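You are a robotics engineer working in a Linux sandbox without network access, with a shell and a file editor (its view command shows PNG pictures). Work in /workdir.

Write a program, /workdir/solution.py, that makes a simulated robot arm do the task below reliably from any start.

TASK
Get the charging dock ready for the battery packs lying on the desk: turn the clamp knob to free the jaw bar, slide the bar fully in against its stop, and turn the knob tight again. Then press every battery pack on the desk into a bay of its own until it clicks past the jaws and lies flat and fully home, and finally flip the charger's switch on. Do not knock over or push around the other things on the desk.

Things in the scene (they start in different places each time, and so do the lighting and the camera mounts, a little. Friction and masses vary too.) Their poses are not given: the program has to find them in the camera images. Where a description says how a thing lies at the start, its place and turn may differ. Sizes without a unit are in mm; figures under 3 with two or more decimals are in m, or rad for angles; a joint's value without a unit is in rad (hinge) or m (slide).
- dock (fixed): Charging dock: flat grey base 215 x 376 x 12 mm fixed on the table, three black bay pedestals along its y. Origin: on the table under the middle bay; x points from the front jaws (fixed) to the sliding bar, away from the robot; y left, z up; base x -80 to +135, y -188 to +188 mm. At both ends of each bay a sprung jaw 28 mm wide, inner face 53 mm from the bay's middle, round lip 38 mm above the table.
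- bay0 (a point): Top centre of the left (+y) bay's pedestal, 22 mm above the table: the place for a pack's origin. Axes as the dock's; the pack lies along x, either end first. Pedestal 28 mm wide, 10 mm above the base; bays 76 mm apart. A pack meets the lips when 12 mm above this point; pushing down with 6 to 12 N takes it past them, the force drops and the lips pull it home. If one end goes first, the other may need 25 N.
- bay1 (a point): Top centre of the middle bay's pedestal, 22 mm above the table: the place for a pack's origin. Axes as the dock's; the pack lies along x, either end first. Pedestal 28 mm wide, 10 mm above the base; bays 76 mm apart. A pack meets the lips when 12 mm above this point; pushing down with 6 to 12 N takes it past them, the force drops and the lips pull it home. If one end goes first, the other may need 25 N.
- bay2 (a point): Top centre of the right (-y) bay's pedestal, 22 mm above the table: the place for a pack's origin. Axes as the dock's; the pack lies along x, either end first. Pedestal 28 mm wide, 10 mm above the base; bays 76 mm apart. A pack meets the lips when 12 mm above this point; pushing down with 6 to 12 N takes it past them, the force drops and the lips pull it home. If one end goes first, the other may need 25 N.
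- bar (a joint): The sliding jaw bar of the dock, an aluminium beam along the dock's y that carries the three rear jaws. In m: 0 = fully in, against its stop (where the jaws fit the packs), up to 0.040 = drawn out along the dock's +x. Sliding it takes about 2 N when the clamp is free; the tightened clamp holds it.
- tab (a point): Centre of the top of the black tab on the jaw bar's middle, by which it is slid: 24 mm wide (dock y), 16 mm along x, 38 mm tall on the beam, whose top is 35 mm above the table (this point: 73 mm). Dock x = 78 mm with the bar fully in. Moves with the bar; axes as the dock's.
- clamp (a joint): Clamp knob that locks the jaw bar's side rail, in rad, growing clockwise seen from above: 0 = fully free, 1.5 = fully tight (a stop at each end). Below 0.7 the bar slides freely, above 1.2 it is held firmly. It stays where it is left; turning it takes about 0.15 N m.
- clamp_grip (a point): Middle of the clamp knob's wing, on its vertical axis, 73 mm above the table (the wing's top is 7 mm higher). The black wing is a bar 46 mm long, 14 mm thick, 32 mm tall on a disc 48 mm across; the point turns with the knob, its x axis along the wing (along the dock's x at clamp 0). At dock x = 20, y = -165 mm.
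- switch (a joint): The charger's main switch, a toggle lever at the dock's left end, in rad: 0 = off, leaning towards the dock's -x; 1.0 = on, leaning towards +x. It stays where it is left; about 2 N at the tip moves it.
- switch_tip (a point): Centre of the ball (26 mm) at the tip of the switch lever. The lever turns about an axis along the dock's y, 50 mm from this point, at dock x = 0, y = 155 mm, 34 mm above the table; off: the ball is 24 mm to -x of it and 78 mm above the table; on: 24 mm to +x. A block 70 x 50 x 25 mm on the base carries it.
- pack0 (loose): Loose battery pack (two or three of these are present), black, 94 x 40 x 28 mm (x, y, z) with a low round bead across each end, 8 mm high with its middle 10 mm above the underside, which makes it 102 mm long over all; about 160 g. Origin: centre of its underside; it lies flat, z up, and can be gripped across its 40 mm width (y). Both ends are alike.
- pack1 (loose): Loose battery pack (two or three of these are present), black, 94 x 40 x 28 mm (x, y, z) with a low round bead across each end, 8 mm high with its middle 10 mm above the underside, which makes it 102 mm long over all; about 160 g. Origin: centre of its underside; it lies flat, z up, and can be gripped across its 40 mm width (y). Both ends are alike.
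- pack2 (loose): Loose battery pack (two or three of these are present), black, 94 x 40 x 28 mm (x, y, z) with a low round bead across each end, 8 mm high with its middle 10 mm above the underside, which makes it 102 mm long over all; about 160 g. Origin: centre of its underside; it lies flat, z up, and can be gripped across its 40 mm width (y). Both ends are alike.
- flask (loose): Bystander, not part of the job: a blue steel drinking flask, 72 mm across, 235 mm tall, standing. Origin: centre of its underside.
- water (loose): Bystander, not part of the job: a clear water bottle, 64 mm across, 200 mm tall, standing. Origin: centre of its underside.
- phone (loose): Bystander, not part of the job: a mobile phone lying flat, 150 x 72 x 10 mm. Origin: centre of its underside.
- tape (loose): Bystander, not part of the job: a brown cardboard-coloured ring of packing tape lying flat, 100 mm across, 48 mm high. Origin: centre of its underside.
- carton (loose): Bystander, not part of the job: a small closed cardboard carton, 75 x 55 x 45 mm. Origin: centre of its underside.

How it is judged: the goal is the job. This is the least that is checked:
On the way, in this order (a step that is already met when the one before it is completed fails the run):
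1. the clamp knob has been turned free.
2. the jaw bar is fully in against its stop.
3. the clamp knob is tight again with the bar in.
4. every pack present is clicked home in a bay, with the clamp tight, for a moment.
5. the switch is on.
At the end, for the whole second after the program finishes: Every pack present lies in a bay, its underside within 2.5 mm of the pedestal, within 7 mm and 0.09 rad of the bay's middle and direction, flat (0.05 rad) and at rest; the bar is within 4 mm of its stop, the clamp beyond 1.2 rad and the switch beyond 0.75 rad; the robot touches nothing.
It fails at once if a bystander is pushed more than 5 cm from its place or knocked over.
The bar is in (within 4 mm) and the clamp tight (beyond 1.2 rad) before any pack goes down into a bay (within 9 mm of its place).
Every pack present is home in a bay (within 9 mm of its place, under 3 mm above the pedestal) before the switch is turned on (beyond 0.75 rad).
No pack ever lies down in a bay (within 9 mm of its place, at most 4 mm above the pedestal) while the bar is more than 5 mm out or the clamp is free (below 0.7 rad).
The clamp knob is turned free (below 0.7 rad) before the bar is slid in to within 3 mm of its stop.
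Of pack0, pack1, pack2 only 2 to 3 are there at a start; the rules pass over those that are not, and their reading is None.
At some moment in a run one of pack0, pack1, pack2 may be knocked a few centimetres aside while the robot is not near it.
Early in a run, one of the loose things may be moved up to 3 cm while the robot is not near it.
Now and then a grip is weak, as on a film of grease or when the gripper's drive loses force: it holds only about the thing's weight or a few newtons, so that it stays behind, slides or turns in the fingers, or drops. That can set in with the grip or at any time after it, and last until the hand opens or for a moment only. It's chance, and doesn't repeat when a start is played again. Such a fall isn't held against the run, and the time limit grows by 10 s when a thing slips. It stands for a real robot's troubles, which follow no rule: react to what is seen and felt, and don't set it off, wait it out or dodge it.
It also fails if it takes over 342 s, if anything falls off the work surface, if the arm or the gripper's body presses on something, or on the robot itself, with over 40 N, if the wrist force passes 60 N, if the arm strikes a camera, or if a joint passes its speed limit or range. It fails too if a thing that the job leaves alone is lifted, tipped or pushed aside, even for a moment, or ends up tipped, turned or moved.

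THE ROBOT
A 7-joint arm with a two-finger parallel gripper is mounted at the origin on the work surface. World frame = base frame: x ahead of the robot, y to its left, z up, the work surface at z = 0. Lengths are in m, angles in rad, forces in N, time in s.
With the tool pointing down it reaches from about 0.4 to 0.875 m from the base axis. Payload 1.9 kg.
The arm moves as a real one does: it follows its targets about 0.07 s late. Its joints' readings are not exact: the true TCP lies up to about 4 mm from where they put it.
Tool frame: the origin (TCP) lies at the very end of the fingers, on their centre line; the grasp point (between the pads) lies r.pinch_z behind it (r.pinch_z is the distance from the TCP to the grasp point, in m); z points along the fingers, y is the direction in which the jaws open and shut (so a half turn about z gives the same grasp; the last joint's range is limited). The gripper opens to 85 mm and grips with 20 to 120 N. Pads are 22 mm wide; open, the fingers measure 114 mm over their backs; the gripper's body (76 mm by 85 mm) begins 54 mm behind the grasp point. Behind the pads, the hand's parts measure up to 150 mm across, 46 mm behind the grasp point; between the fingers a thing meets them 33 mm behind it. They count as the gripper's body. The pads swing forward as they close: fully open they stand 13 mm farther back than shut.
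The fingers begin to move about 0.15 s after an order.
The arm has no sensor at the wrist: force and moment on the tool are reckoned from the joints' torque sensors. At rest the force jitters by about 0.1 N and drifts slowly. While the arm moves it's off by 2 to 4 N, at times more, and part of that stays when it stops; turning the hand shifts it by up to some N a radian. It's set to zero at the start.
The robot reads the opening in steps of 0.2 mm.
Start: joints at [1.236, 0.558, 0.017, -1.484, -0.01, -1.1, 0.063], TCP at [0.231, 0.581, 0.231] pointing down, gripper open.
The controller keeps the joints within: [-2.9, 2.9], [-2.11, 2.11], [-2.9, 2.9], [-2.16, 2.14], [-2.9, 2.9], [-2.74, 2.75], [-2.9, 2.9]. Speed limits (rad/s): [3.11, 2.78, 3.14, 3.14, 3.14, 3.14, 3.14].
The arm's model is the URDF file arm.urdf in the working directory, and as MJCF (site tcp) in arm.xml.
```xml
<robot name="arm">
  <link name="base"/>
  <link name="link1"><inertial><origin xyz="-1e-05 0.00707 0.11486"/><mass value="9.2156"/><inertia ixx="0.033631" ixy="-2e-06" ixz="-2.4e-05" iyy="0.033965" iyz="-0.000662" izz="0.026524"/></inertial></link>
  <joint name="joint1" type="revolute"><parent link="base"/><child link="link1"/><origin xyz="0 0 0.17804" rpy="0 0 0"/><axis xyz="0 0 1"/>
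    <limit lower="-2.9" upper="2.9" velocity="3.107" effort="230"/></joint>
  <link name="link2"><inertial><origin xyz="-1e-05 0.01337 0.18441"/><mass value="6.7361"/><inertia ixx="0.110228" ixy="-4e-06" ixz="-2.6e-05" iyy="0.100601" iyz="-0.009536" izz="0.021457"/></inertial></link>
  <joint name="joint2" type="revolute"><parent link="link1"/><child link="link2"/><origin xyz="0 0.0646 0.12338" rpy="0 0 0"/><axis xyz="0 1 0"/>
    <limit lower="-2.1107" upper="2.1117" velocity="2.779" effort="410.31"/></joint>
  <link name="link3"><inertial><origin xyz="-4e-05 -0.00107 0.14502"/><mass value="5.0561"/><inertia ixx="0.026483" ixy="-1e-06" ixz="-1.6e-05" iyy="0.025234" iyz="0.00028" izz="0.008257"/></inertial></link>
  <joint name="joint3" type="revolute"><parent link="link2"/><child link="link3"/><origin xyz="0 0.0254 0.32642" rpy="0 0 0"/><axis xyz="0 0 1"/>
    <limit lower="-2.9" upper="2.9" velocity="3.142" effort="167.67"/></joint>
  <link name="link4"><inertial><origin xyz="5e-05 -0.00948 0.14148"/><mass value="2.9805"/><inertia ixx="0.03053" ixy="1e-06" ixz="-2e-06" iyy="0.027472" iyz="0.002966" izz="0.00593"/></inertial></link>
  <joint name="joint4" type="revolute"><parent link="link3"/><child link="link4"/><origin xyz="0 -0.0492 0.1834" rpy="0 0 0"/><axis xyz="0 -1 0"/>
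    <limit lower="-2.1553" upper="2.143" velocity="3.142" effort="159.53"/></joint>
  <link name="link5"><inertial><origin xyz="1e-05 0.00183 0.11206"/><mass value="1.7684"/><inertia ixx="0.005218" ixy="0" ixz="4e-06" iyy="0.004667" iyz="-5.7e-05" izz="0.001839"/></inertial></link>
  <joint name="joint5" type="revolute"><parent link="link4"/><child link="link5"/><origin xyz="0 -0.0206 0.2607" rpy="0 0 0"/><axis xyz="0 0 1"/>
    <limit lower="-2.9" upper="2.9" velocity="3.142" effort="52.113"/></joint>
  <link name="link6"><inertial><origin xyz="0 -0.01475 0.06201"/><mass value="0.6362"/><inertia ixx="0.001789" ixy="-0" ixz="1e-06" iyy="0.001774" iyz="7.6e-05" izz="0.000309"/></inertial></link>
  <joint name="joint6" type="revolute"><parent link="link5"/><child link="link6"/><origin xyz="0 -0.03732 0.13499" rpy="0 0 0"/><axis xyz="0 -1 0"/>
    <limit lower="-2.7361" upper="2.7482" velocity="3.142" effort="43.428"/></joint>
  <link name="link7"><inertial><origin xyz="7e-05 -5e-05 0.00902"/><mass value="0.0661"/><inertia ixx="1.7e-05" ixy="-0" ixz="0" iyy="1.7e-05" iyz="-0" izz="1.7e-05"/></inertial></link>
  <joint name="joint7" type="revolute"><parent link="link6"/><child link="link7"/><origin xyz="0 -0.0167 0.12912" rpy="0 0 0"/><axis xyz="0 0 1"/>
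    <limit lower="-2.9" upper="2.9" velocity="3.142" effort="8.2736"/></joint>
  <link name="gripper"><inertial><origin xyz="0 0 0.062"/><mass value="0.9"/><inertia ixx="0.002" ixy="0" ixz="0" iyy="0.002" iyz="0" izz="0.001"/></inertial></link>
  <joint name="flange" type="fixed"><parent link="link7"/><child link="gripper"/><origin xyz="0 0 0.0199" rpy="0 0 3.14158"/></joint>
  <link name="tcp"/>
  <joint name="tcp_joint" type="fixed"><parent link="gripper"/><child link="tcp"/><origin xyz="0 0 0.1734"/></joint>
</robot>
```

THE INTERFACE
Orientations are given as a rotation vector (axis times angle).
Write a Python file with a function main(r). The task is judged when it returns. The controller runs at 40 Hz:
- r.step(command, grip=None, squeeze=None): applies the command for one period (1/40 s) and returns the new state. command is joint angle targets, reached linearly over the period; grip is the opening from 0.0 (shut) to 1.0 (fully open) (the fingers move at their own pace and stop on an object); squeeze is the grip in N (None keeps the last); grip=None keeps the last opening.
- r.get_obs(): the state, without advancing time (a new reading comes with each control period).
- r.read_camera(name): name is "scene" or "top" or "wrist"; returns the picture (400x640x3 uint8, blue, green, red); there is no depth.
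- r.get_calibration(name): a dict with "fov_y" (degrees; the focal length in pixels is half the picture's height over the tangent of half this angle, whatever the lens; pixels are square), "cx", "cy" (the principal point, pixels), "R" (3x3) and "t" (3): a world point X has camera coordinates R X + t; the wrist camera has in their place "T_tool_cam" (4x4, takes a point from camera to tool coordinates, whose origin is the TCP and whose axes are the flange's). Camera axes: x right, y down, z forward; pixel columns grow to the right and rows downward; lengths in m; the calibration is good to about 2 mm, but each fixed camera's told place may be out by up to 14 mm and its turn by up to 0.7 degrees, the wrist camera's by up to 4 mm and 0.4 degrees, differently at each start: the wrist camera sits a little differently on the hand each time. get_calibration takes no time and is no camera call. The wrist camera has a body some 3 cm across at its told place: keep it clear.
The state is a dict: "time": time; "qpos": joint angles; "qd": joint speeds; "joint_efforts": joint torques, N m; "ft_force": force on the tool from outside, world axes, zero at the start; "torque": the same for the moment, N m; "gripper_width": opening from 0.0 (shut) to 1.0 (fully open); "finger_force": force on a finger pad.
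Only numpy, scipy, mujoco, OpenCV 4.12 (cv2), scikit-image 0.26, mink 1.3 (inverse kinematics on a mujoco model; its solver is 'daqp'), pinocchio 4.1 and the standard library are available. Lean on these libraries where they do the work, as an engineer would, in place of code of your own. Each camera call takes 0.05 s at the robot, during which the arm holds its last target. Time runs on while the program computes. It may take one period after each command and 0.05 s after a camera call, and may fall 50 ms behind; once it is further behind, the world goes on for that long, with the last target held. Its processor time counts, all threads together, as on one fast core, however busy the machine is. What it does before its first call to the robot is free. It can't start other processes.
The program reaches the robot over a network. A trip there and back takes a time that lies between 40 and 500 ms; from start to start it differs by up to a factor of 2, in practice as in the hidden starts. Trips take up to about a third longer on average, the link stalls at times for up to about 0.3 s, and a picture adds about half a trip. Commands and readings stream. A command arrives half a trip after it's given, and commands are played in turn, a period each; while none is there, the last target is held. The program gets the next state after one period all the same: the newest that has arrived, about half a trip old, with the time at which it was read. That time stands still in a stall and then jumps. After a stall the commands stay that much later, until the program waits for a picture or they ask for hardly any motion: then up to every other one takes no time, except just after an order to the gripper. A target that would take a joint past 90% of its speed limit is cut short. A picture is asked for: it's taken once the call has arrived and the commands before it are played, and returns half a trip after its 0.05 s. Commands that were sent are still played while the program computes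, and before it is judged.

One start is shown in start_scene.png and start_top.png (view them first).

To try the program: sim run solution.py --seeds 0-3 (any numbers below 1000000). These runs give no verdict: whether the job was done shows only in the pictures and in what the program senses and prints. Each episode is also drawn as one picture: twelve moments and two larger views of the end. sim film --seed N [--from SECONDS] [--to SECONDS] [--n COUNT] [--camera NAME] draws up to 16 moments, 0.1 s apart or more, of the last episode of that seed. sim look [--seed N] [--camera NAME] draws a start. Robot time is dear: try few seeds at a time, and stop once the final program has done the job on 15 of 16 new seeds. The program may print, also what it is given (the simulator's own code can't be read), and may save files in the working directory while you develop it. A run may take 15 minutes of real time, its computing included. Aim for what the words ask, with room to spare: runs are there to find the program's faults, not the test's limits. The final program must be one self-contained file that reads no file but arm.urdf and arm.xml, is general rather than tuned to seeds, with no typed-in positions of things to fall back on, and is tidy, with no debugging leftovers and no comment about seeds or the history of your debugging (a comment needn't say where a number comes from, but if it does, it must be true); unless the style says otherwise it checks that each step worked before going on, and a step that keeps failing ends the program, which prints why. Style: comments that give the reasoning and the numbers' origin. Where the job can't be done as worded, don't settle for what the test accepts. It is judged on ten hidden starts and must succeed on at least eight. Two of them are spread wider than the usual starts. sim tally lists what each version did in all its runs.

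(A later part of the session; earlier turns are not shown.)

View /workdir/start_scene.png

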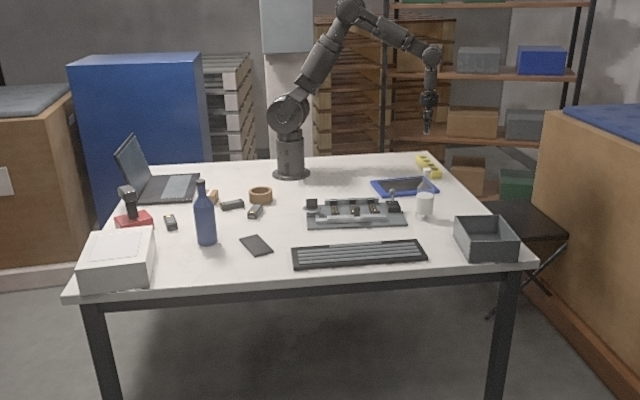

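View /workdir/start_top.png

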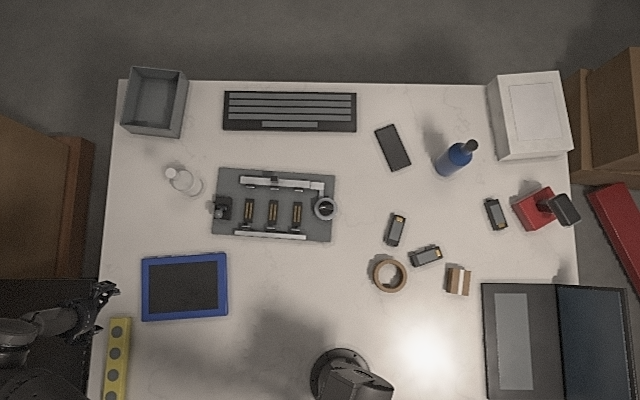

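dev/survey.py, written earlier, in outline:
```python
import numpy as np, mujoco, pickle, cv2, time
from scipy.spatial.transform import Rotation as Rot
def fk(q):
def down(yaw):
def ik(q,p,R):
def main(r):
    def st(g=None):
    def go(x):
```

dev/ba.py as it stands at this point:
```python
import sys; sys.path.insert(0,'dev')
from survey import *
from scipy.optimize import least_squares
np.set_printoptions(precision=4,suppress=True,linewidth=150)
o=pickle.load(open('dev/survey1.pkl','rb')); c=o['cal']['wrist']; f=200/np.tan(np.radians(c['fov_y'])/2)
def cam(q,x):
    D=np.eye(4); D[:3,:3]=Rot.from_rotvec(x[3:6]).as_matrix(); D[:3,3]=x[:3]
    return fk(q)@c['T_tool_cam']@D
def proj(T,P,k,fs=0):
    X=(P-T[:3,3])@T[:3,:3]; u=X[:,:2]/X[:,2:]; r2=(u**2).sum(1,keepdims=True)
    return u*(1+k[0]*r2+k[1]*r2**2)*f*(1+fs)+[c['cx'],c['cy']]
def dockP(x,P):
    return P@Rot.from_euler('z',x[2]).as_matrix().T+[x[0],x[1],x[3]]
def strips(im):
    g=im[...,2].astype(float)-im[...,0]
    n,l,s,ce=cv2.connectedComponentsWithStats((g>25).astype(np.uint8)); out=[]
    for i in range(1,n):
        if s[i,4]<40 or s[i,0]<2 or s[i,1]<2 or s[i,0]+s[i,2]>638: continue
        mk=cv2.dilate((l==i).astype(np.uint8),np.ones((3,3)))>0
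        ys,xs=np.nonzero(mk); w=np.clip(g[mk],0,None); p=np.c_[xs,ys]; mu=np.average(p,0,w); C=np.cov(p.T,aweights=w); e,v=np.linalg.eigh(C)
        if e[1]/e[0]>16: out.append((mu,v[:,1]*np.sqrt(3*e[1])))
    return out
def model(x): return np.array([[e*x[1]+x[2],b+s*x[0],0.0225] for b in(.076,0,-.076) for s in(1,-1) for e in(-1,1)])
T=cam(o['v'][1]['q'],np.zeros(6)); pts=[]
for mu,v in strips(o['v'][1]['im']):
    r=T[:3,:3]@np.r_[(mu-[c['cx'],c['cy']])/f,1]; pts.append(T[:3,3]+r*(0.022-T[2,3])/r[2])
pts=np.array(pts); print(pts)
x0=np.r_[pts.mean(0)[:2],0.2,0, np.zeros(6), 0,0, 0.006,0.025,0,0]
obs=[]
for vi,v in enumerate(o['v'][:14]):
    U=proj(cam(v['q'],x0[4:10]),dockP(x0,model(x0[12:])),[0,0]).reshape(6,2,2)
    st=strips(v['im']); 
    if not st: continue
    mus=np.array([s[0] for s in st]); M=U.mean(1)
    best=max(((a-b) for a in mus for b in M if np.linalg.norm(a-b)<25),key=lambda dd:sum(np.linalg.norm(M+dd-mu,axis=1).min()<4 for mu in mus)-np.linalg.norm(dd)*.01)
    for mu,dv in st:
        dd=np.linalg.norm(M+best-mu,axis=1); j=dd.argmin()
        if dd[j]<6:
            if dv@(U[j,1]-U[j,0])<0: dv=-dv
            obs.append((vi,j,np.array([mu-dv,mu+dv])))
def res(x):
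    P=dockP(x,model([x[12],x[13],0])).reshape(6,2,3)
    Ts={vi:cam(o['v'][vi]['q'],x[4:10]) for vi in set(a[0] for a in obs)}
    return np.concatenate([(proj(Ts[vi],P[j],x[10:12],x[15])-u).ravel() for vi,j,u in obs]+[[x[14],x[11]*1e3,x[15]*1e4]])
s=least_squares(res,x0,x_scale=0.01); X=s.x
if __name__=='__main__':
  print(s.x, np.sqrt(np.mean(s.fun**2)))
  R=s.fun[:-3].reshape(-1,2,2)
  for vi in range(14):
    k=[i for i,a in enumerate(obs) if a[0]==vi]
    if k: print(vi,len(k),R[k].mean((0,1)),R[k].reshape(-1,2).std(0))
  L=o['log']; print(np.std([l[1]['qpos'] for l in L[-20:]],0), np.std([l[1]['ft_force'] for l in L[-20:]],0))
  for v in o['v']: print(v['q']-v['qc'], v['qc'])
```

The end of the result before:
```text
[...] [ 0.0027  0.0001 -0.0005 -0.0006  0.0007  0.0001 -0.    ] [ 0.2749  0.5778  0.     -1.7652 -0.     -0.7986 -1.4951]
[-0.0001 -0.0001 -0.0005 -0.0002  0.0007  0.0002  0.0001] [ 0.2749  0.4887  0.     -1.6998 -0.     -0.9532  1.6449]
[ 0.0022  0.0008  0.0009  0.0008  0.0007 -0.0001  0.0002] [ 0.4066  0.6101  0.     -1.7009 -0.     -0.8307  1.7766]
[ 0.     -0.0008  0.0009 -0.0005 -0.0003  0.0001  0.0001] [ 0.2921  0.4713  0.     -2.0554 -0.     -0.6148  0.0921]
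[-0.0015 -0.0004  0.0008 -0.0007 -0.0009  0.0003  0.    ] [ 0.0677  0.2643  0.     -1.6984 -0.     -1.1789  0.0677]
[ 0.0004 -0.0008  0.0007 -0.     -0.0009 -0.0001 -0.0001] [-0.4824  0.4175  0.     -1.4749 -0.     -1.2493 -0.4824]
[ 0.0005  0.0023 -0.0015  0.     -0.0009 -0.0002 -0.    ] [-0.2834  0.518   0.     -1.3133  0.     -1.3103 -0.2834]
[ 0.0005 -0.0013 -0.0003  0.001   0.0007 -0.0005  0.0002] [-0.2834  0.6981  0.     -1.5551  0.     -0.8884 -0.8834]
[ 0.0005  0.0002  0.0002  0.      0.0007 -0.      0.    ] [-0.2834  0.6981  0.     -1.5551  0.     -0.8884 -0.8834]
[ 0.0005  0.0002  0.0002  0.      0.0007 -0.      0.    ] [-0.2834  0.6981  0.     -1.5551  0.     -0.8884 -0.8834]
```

```bash
cd /workdir; mkdir -p dev/tops; time (for s in $(seq 0 47); do p=$(sim look --seed $s --camera top | sed 's/picture: //'); mv $p dev/tops/$s.png; done); python -c "
import cv2,numpy as np
im=[cv2.putText(cv2.imread(f'dev/tops/{i}.png')[90:340,130:610].copy(),str(i),(5,20),0,.7,(0,0,255),2) for i in range(48)]
for k in range(2): cv2.imwrite(f'/tmp/m{k}.png',np.vstack([np.hstack(im[24*k+4*j:24*k+4*j+4]) for j in range(6)]))"
```

View /tmp/m0.png

View /tmp/m1.png

```text

real	2m18.718s
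user	0m2.185s
sys	0m0.607s
```

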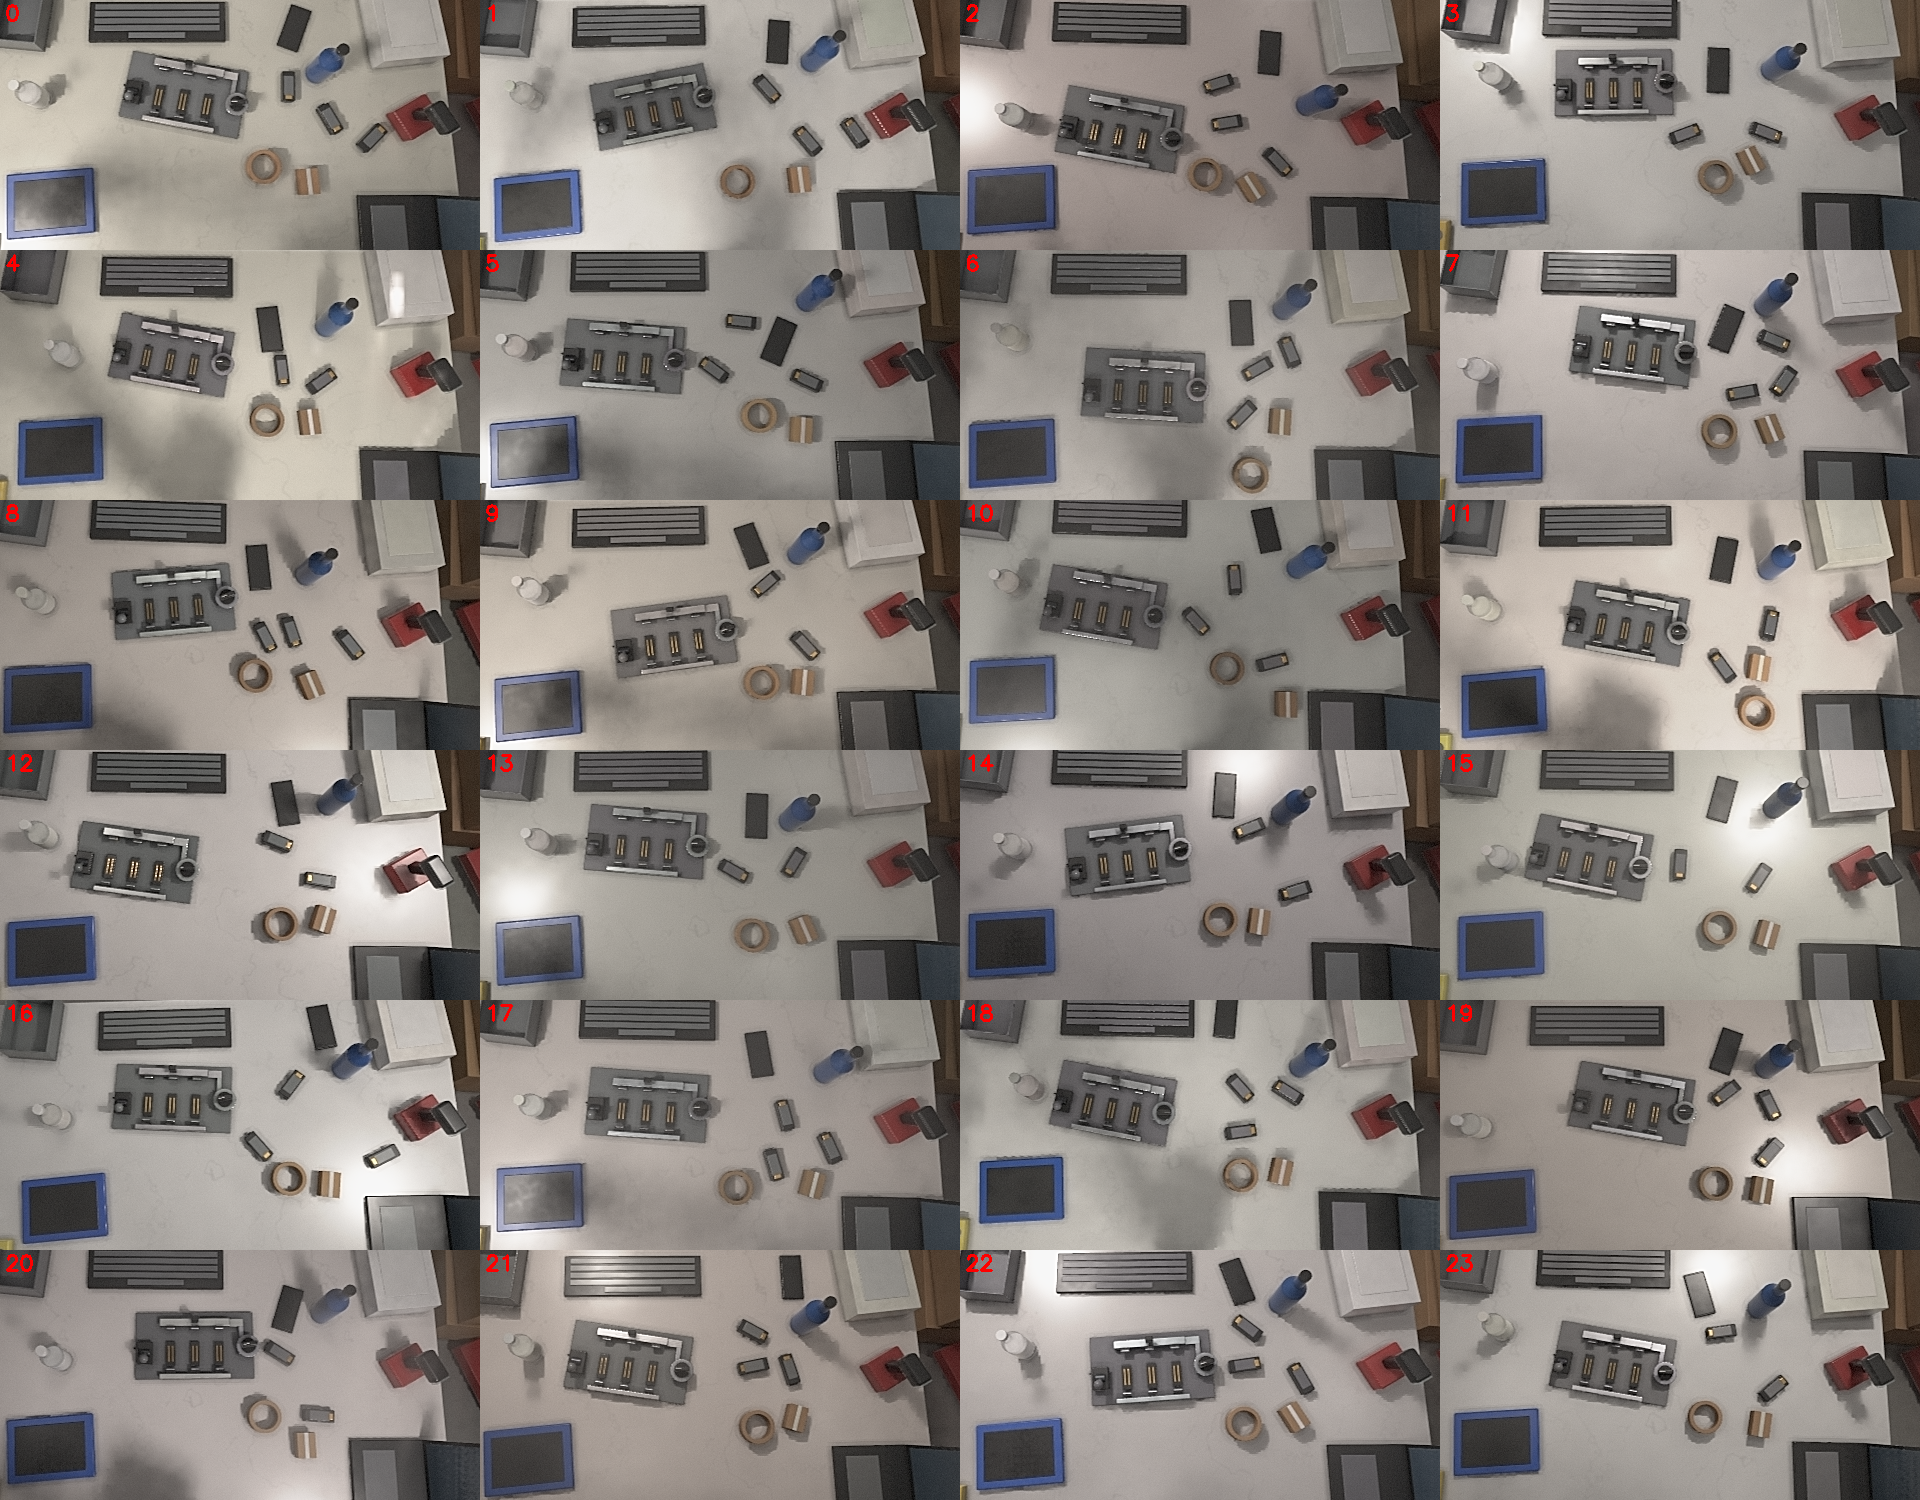

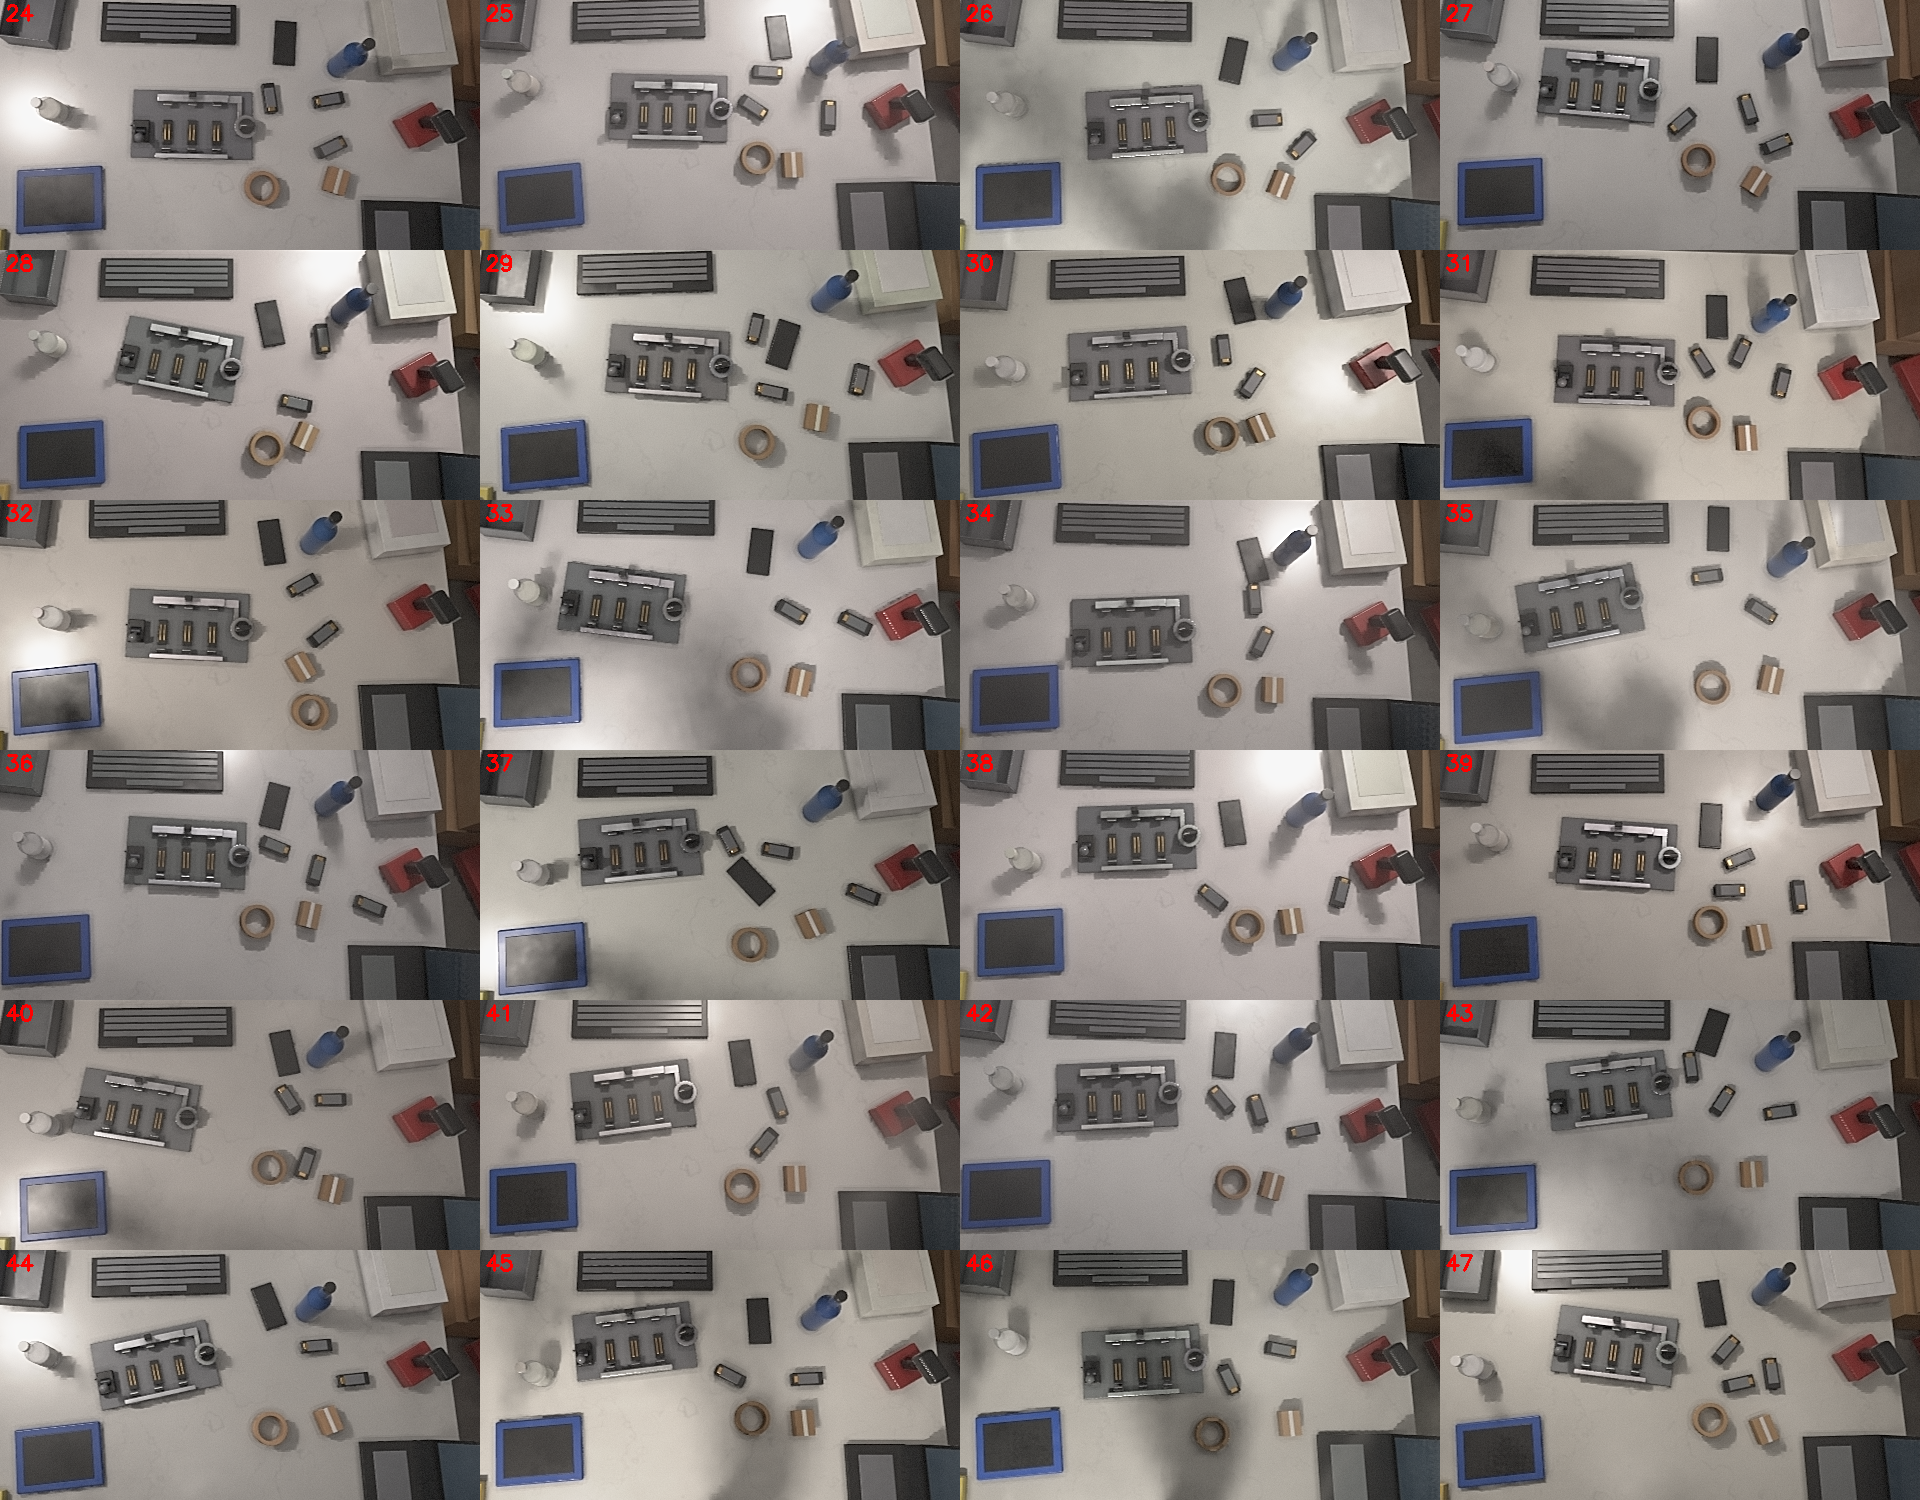

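```bash
cd /workdir; sed -i 's/\[\[x\[14\],x\[11\]\*1e3,x\[15\]\*1e4\]\]/[[x[14]+0,x[11]*1e3,x[3]*1e6]]/' dev/ba.py; python dev/ba.py | head -16; cat > dev/ortho.py <<'E'
from ba import *
def ortho(vi,pose,z,xr,yr,res):
    xs=np.arange(xr[1],xr[0],-res); ys=np.arange(yr[1],yr[0],-res)
    G=np.stack(list(np.meshgrid(xs,ys,indexing='ij'))+[np.full((len(xs),len(ys)),z)],-1)
    U=proj(cam(o['v'][vi]['q'],X[4:10]),dockP(pose,G.reshape(-1,3)),X[10:12],X[15]).reshape(len(xs),len(ys),2).astype(np.float32)
    im=cv2.remap(o['v'][vi]['im'],U,None,cv2.INTER_CUBIC); im=cv2.convertScaleAbs(im,alpha=1.4)
    for x in range(-200,200,10):
        r=int(round((xr[1]-x/1e3)/res)); cv2.line(im,(0,r),(12,r),(0,0,255)); cv2.putText(im,str(x),(14,r+4),0,.35,(0,0,255))
        cc=int(round((yr[1]-x/1e3)/res)); cv2.line(im,(cc,0),(cc,12),(0,0,255)); cv2.putText(im,str(x),(cc-12,24),0,.35,(0,0,255))
        for y in range(-250,250,10): cv2.circle(im,(int(round((yr[1]-y/1e3)/res)),r),0,(0,255,0),2)
    return im
cv2.imwrite('/tmp/m0.png',ortho(1,X,0.035,(-.1,.15),(-.22,.2),.0003))
a=ortho(6,X,0.080,(-.03,.07),(-.215,-.115),.0002); b=ortho(3,X,0.080,(-.03,.07),(-.215,-.115),.0002); t=ortho(2,X,0.073,(.05,.15),(-.05,.05),.0002)
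T=cam(o['v'][14]['q'],X[4:10]); r=T[:3,:3]@np.r_[(np.array([400,212])-[c['cx'],c['cy']])/f,1]; p=T[:3,3]+r*(0.028-T[2,3])/r[2]; print(p)
k=ortho(14,[p[0],p[1],0.55,0],0.028,(-.06,.06),(-.05,.05),.0002);k2=ortho(13,[p[0],p[1],0.55,0],0.028,(-.06,.06),(-.05,.05),.0002)
s=ortho(2,X,0.022,(-.06,.06),(-.05,.05),.0002)
cv2.imwrite('/tmp/m1.png',np.vstack([np.hstack([z[:500,:500] for z in(a,b,t)]),np.hstack([z[:600,:500] for z in (k,k2,s)])]))
E
python dev/ortho.py
```

View /tmp/m0.png

View /tmp/m1.png

```text
[[0.5242 0.2037 0.022 ]
 [0.5261 0.1918 0.022 ]
 [0.5376 0.1284 0.022 ]
 [0.54   0.1166 0.022 ]
 [0.5519 0.0534 0.022 ]
 [0.554  0.0415 0.022 ]]
[ 0.5426  0.1206  0.1746 -0.      0.0027 -0.0022  0.001   0.0028  0.0003  0.0029 -0.0016 -0.      0.006   0.0245 -0.      0.0014] 0.692526398026103
0 6 [0.1678 0.3284] [0.2025 0.7851]
1 6 [-0.0877 -0.471 ] [0.2104 0.4369]
2 6 [-0.1736  0.6301] [0.1238 0.7019]
3 6 [0.055  0.8791] [0.1554 0.6063]
4 5 [-0.3827  0.3708] [0.0823 0.411 ]
5 6 [-0.1083 -0.3854] [0.4645 0.1643]
6 4 [1.0194 1.0407] [0.7555 0.1293]
7 6 [ 0.143  -0.6132] [0.3806 0.1631]
8 6 [-0.2337 -0.0379] [0.501  0.1335]
[[0.5242 0.2037 0.022 ]
 [0.5261 0.1918 0.022 ]
 [0.5376 0.1284 0.022 ]
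 [0.54   0.1166 0.022 ]
 [0.5519 0.0534 0.022 ]
 [0.554  0.0415 0.022 ]]
[ 0.6165 -0.2389  0.028 ]
```

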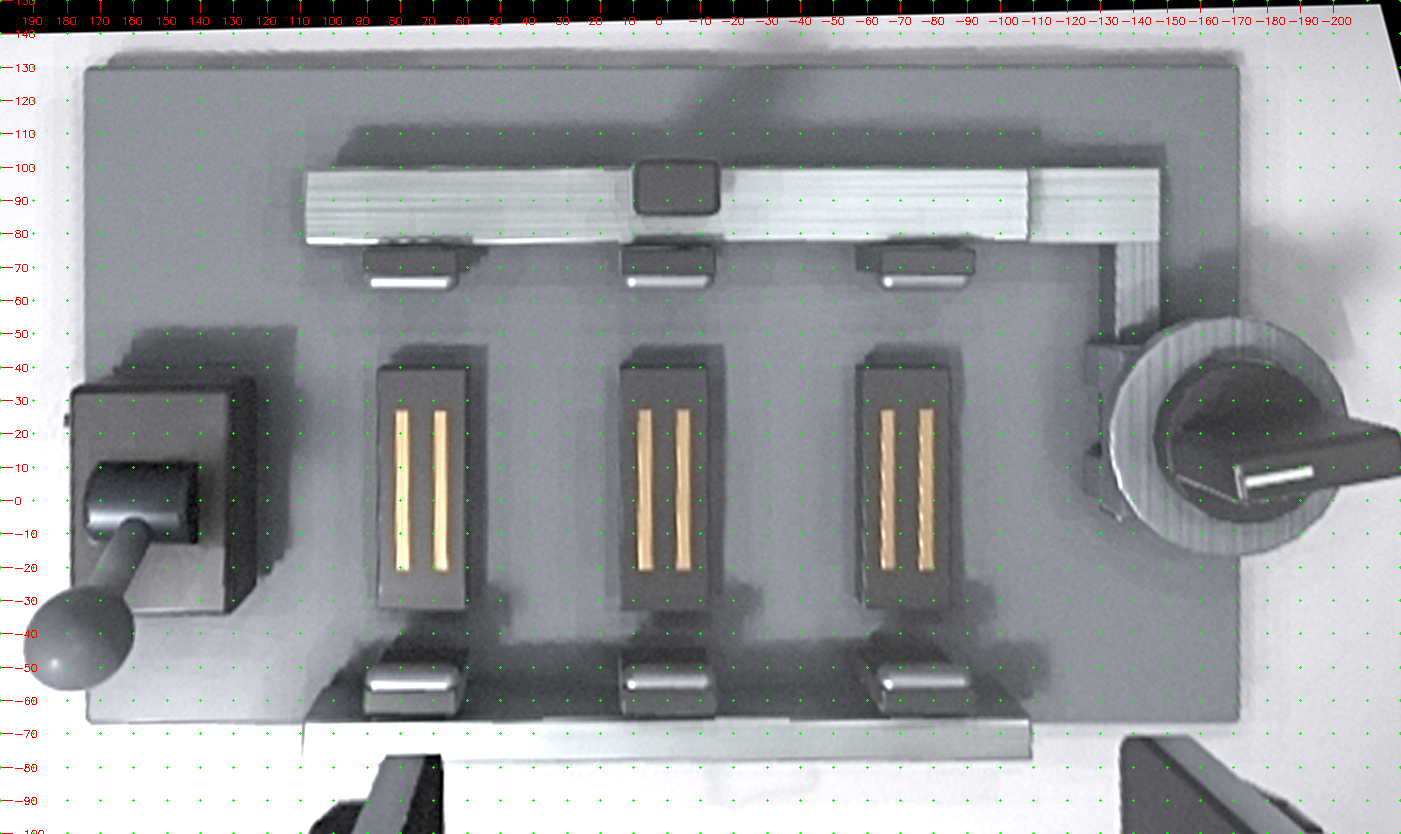

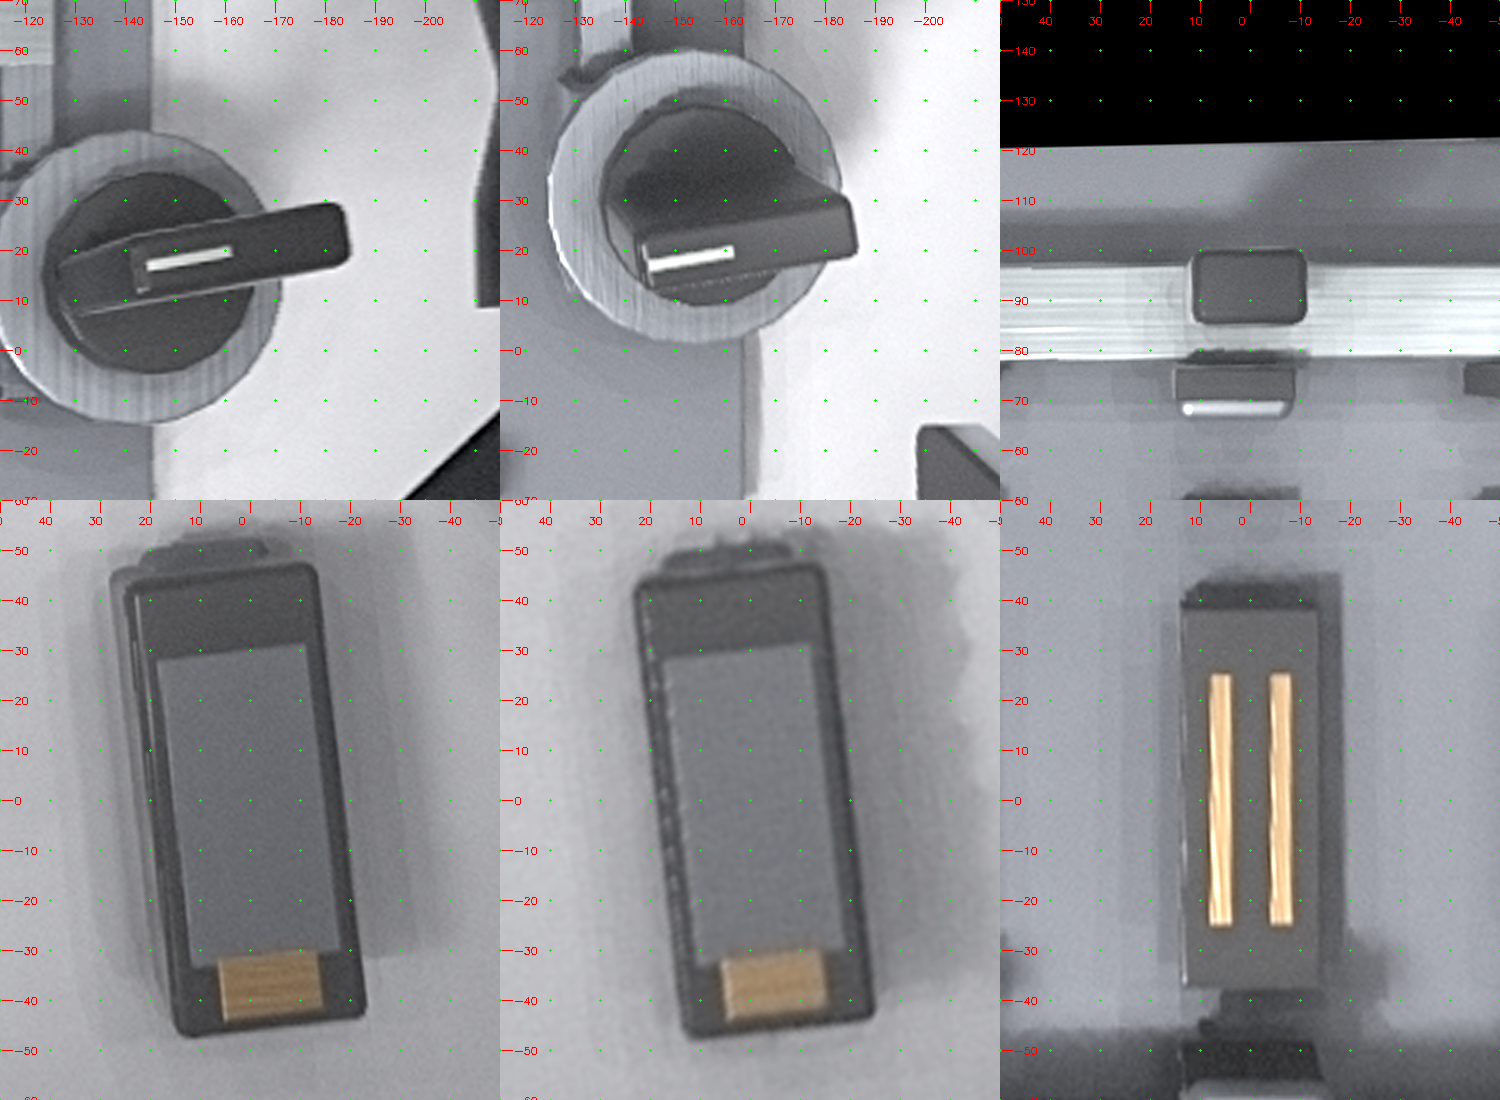

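```bash
cd /workdir; cat > dev/t1.py <<'E'
from survey import *
import mink
np.set_printoptions(precision=3,suppress=True,linewidth=150)
o=pickle.load(open('dev/survey1.pkl','rb')); L=o['log']
for i in range(215,330,3): print(i,round(L[i][1]['time'],3),fk(L[i][0])[:3,3]*1e3,(fk(L[i][1]['qpos'])[:3,3]-fk(L[i][0])[:3,3])*1e3,L[i][1]['ft_force'],L[i][1]['torque'])
for i in range(len(L)-130,len(L),5): print(i,(fk(L[i][1]['qpos'])[:3,3]-fk(L[i][0])[:3,3])*1e3,L[i][1]['ft_force'],round(L[i][1]['gripper_width']*85,1),L[i][1]['finger_force'])
cfg=mink.Configuration(m); ft=mink.FrameTask('tcp','site',1.0,0.1); pt=mink.PostureTask(m,[0,0,.003,0,0,0,0]); pt.set_target(np.zeros(7)); lim=[mink.ConfigurationLimit(m,min_distance_from_limits=.02)]
cfg.update(o['v'][3]['qc'])
for x in np.arange(.55,.35,-.01):
    T=np.eye(4);T[:3,:3]=down(0);T[:3,3]=[x,0,.012]; ft.set_target(mink.SE3.from_matrix(T)); t=time.time()
    for k in range(5): cfg.integrate_inplace(mink.solve_ik(cfg,[ft,pt],1,'daqp',damping=1e-6,limits=lim),1)
    print(round(x,2),cfg.q,ft.compute_error(cfg),round(time.time()-t,4))
E
python dev/t1.py
```

```text
215 6.05 [550.  120.  142.6] [ 0.65   0.181 28.899] [-3.207 -0.218  0.613] [-0.     0.063 -0.052]
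218 6.133 [550.    120.    135.133] [ 0.4    0.117 22.058] [-4.037  0.328 -0.495] [-0.008  0.139 -0.007]
221 6.208 [550.    120.    131.124] [-0.055 -0.022 14.358] [-4.091  0.156  0.286] [-0.011  0.062 -0.013]
224 6.292 [550.   120.   130.02] [-0.46  -0.145  5.644] [-4.369  0.717 -0.541] [0.024 0.095 0.015]
227 6.367 [550. 120. 130.] [-0.642 -0.193  0.697] [-3.687 -0.589 -0.975] [-0.009  0.11  -0.062]
230 6.442 [550. 120. 130.] [-0.505 -0.157 -0.623] [-3.975  0.482  0.152] [-0.012  0.057  0.011]
233 6.517 [550. 120. 130.] [-0.418 -0.131 -0.583] [-3.534 -0.032  0.31 ] [-0.009  0.075 -0.025]
236 6.592 [550. 120. 130.] [-0.413 -0.134 -0.586] [-3.24   0.246  0.269] [0.013 0.051 0.008]
239 6.658 [550. 120. 130.] [-0.41  -0.128 -0.58 ] [-3.317  0.345  0.318] [0.019 0.054 0.009]
242 6.925 [550. 120. 130.] [-0.406 -0.118 -0.573] [-3.219  0.424  0.35 ] [-0.     0.057  0.01 ]
245 6.992 [550. 120. 130.] [-0.404 -0.143 -0.576] [-3.215  0.432  0.321] [-0.005  0.063  0.01 ]
248 7.067 [550.142 119.145 130.   ] [-0.56   0.723 -0.586] [-3.206  0.38   0.308] [ 0.002  0.057 -0.007]
251 7.142 [550.975 114.148 130.   ] [-1.381  5.712 -0.581] [-3.216  0.303  0.352] [ 0.015  0.045 -0.003]
254 7.225 [552.784 103.299 130.   ] [-3.199 16.572 -0.585] [-3.287 -0.087  0.474] [ 0.     0.05  -0.029]
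257 7.292 [555.504  86.975 130.   ] [-5.518 31.211 -0.622] [-4.27  1.2   0.46] [ 0.094  0.09  -0.025]
260 7.375 [558.831  67.013 130.   ] [-6.711 41.203 -0.683] [-3.288  0.818  0.484] [ 0.062  0.049 -0.061]
263 7.45 [562.319  46.083 130.   ] [-7.231 45.666 -0.683] [-4.108  1.465  0.283] [0.076 0.087 0.041]
266 7.517 [565.489  27.066 130.   ] [-7.71  46.562 -0.688] [-4.134  0.632  1.001] [0.016 0.023 0.011]
269 7.592 [567.93   12.422 130.   ] [-7.697 39.381 -0.686] [-2.615  0.179 -0.563] [-0.     0.106  0.024]
272 7.667 [569.405   3.572 130.   ] [-7.668 27.838 -0.697] [-3.154 -0.188  0.255] [-0.032  0.055  0.035]
275 7.742 [569.956   0.266 130.   ] [-6.1   15.825 -0.417] [-3.385 -0.832  0.681] [-0.042  0.035 -0.032]
278 7.817 [570.   0. 130.] [-3.947  6.051  0.031] [-4.159 -1.071  0.332] [-0.073  0.104 -0.016]
281 7.892 [570.   0. 130.] [-1.962  1.228  0.032] [-3.003 -1.156 -0.249] [-0.063  0.093 -0.062]
284 7.967 [570.   0. 130.] [-1.249  0.677 -0.244] [-2.929 -0.605  0.237] [-0.007  0.033 -0.109]
287 8.05 [570.   0. 130.] [-0.905  0.666 -0.27 ] [-3.468 -0.558  0.587] [-0.016  0.039 -0.082]
290 8.125 [570.   0. 130.] [-0.597  0.677 -0.168] [-3.257 -0.376  0.74 ] [-0.033  0.028 -0.053]
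293 8.375 [570.   0. 130.] [-0.036  0.318 -0.046] [-3.969  0.138  0.45 ] [-0.001  0.058 -0.01 ]
296 8.458 [570.   0. 130.] [ 0.019  0.333 -0.057] [-4.067  0.275  0.302] [ 0.021  0.086 -0.011]
299 8.533 [569.938   0.299 130.012] [ 0.112  0.026 -0.075] [-4.091  0.259  0.402] [0.    0.085 0.003]
302 8.592 [569.139   4.135 130.172] [ 0.928 -3.818 -0.218] [-4.021  0.254  0.433] [ 0.012  0.072 -0.016]
305 8.675 [566.903  14.864 130.619] [  3.165 -14.529  -0.669] [-4.153  0.296  0.446] [-0.005  0.081 -0.008]
308 8.758 [562.992  33.638 131.402] [  7.068 -31.595  -1.463] [-3.975 -0.952 -0.374] [-0.084  0.147 -0.004]
311 8.817 [557.537  59.824 132.493] [ 12.46  -51.188  -2.547] [-3.82  -2.621  0.102] [-0.144  0.071 -0.089]
314 8.908 [550.944  91.468 133.811] [ 16.008 -61.369  -3.496] [-3.447 -2.284 -0.561] [-0.114  0.094 -0.107]
317 8.975 [543.799 125.767 135.24 ] [ 18.202 -72.695  -4.177] [-3.375 -0.301  0.124] [-0.056  0.049  0.045]
320 9.058 [536.765 159.526 136.647] [ 18.18  -70.993  -3.648] [-3.256 -0.816  0.031] [-0.054  0.063 -0.036]
323 9.133 [530.494 189.63  137.901] [ 17.797 -65.702  -3.088] [-2.778 -0.155  0.622] [-0.004  0.031 -0.038]
326 9.2 [525.52  213.506 138.896] [ 14.66  -58.957  -3.854] [-2.817  0.643 -0.206] [ 0.055  0.057 -0.064]
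329 9.275 [522.169 229.59  139.566] [  8.223 -44.556  -3.349] [-4.86   1.116 -1.046] [ 0.071  0.223 -0.004]
1034 [ 3.763 -1.521 10.34 ] [-1.898  0.139 -1.737] 85.1 0.0
1039 [ 3.073 -1.344  3.346] [-2.17   0.077 -0.149] 85.1 0.0
1044 [ 1.989 -1.02   2.403] [-1.204  0.056  0.052] 85.1 0.0
1049 [0.702 0.291 1.059] [-2.357  0.6    0.111] 85.1 0.0
1054 [0.574 0.467 0.925] [-2.368 -0.176  0.272] 85.1 0.0
1059 [0.495 0.482 0.852] [-2.001 -0.019  0.56 ] 85.1 0.0
1064 [0.45  0.49  0.819] [-1.961 -0.045  0.46 ] 73.9 0.0
1069 [0.432 0.497 0.805] [-2.093 -0.154  0.409] 57.6 0.0
1074 [0.398 0.496 0.788] [-2.05  -0.26   0.408] 42.6 0.0
1079 [0.414 0.515 0.781] [-2.107 -0.244  0.477] 42.5 0.0
1084 [0.23  0.561 0.128] [-2.061  0.226  0.276] 42.5 0.0
1089 [ 0.143  0.581 -0.154] [-1.855  0.685 -0.209] 42.5 0.0
1094 [ 0.155  0.58  -0.147] [-1.818  0.781 -0.275] 42.5 0.0
1099 [ 0.157  0.591 -0.155] [-1.793  0.86  -0.2  ] 42.5 0.0
1104 [ 0.16   0.579 -0.151] [-1.814  0.788 -0.299] 42.5 0.0
1109 [ 0.155  0.573 -0.155] [-1.719  0.794 -0.243] 42.5 0.0
1114 [ 0.163  0.581 -0.145] [-1.823  0.794 -0.288] 42.5 0.0
1119 [ 0.157  0.575 -0.156] [-1.866  0.782 -0.459] 35.4 0.0
1124 [ 0.157  0.577 -0.139] [-1.856  0.69  -0.363] 16.8 0.0
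1129 [ 0.163  0.581 -0.147] [-1.981  0.679 -0.338] 0.2 0.0
1134 [ 0.165  0.585 -0.147] [-1.971  0.651 -0.183] 0.0 0.0
1139 [ 0.162  0.587 -0.147] [-1.921  0.666 -0.267] 0.0 0.0
1144 [ 0.156  0.579 -0.156] [-2.128  0.715 -0.247] 0.0 0.0
1149 [ 0.149  0.578 -0.153] [-2.035  0.778 -0.285] 0.0 0.0
1154 [ 0.164  0.576 -0.145] [-1.976  0.754 -0.205] 0.0 0.0
1159 [ 0.161  0.569 -0.147] [-2.062  0.84  -0.225] 0.0 0.0
0.55 [ 0.062  0.749 -0.    -1.857  0.    -0.535  0.061] [-0.  0.  0. -0. -0.  0.] 0.0016
0.54 [ 0.063  0.739 -0.    -1.886  0.    -0.517  0.063] [-0.  0.  0. -0.  0.  0.] 0.0009
0.53 [ 0.064  0.729 -0.    -1.914  0.    -0.499  0.064] [-0.  0.  0. -0.  0.  0.] 0.0008
0.52 [ 0.065  0.719 -0.    -1.941  0.    -0.481  0.065] [-0.  0.  0. -0.  0.  0.] 0.0008
0.51 [ 0.066  0.709 -0.    -1.969  0.    -0.464  0.066] [-0.  0.  0. -0.  0.  0.] 0.0008
0.5 [ 0.068  0.7   -0.    -1.996  0.    -0.446  0.068] [-0.  0.  0. -0.  0.  0.] 0.0007
0.49 [ 0.069  0.69  -0.    -2.023  0.    -0.428  0.069] [-0.  0.  0. -0.  0.  0.] 0.0007
0.48 [ 0.071  0.682 -0.    -2.05   0.    -0.41   0.07 ] [-0.  0.  0. -0.  0.  0.] 0.0008
0.47 [ 0.072  0.673 -0.    -2.077  0.    -0.392  0.072] [-0.  0.  0. -0.  0.  0.] 0.0008
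0.46 [ 0.074  0.664 -0.    -2.104  0.    -0.374  0.074] [-0.  0.  0. -0.  0.  0.] 0.0007
0.45 [ 0.075  0.656 -0.    -2.13   0.    -0.355  0.075] [-0.  0.  0. -0.  0.  0.] 0.0008
0.44 [ 0.114  0.66  -0.05  -2.135  0.089 -0.348 -0.009] [-0.  0.  0. -0.  0.  0.] 0.0008
0.43 [ 0.159  0.668 -0.111 -2.135  0.203 -0.348 -0.119] [-0. -0. -0. -0.  0. -0.] 0.0007
0.42 [ 0.204  0.678 -0.173 -2.135  0.319 -0.352 -0.231] [-0. -0. -0. -0.  0. -0.] 0.0008
0.41 [ 0.248  0.691 -0.236 -2.135  0.437 -0.361 -0.347] [-0. -0. -0. -0.  0. -0.] 0.0007
0.4 [ 0.293  0.707 -0.304 -2.135  0.558 -0.376 -0.467] [-0.    -0.    -0.    -0.     0.001 -0.   ] 0.0008
0.39 [ 0.34   0.728 -0.377 -2.135  0.683 -0.398 -0.591] [-0.    -0.    -0.    -0.     0.001 -0.   ] 0.0008
0.38 [ 0.39   0.755 -0.458 -2.135  0.811 -0.431 -0.719] [-0.    -0.    -0.    -0.     0.001 -0.   ] 0.0008
0.37 [ 0.445  0.792 -0.552 -2.135  0.944 -0.479 -0.85 ] [-0.    -0.    -0.    -0.     0.001 -0.   ] 0.0007
0.36 [ 0.508  0.846 -0.665 -2.135  1.08  -0.551 -0.983] [-0.    -0.    -0.    -0.     0.002 -0.   ] 0.0008
0.35 [ 0.581  0.93  -0.806 -2.135  1.221 -0.664 -1.116] [-0.    -0.    -0.    -0.     0.004 -0.   ] 0.0008
```

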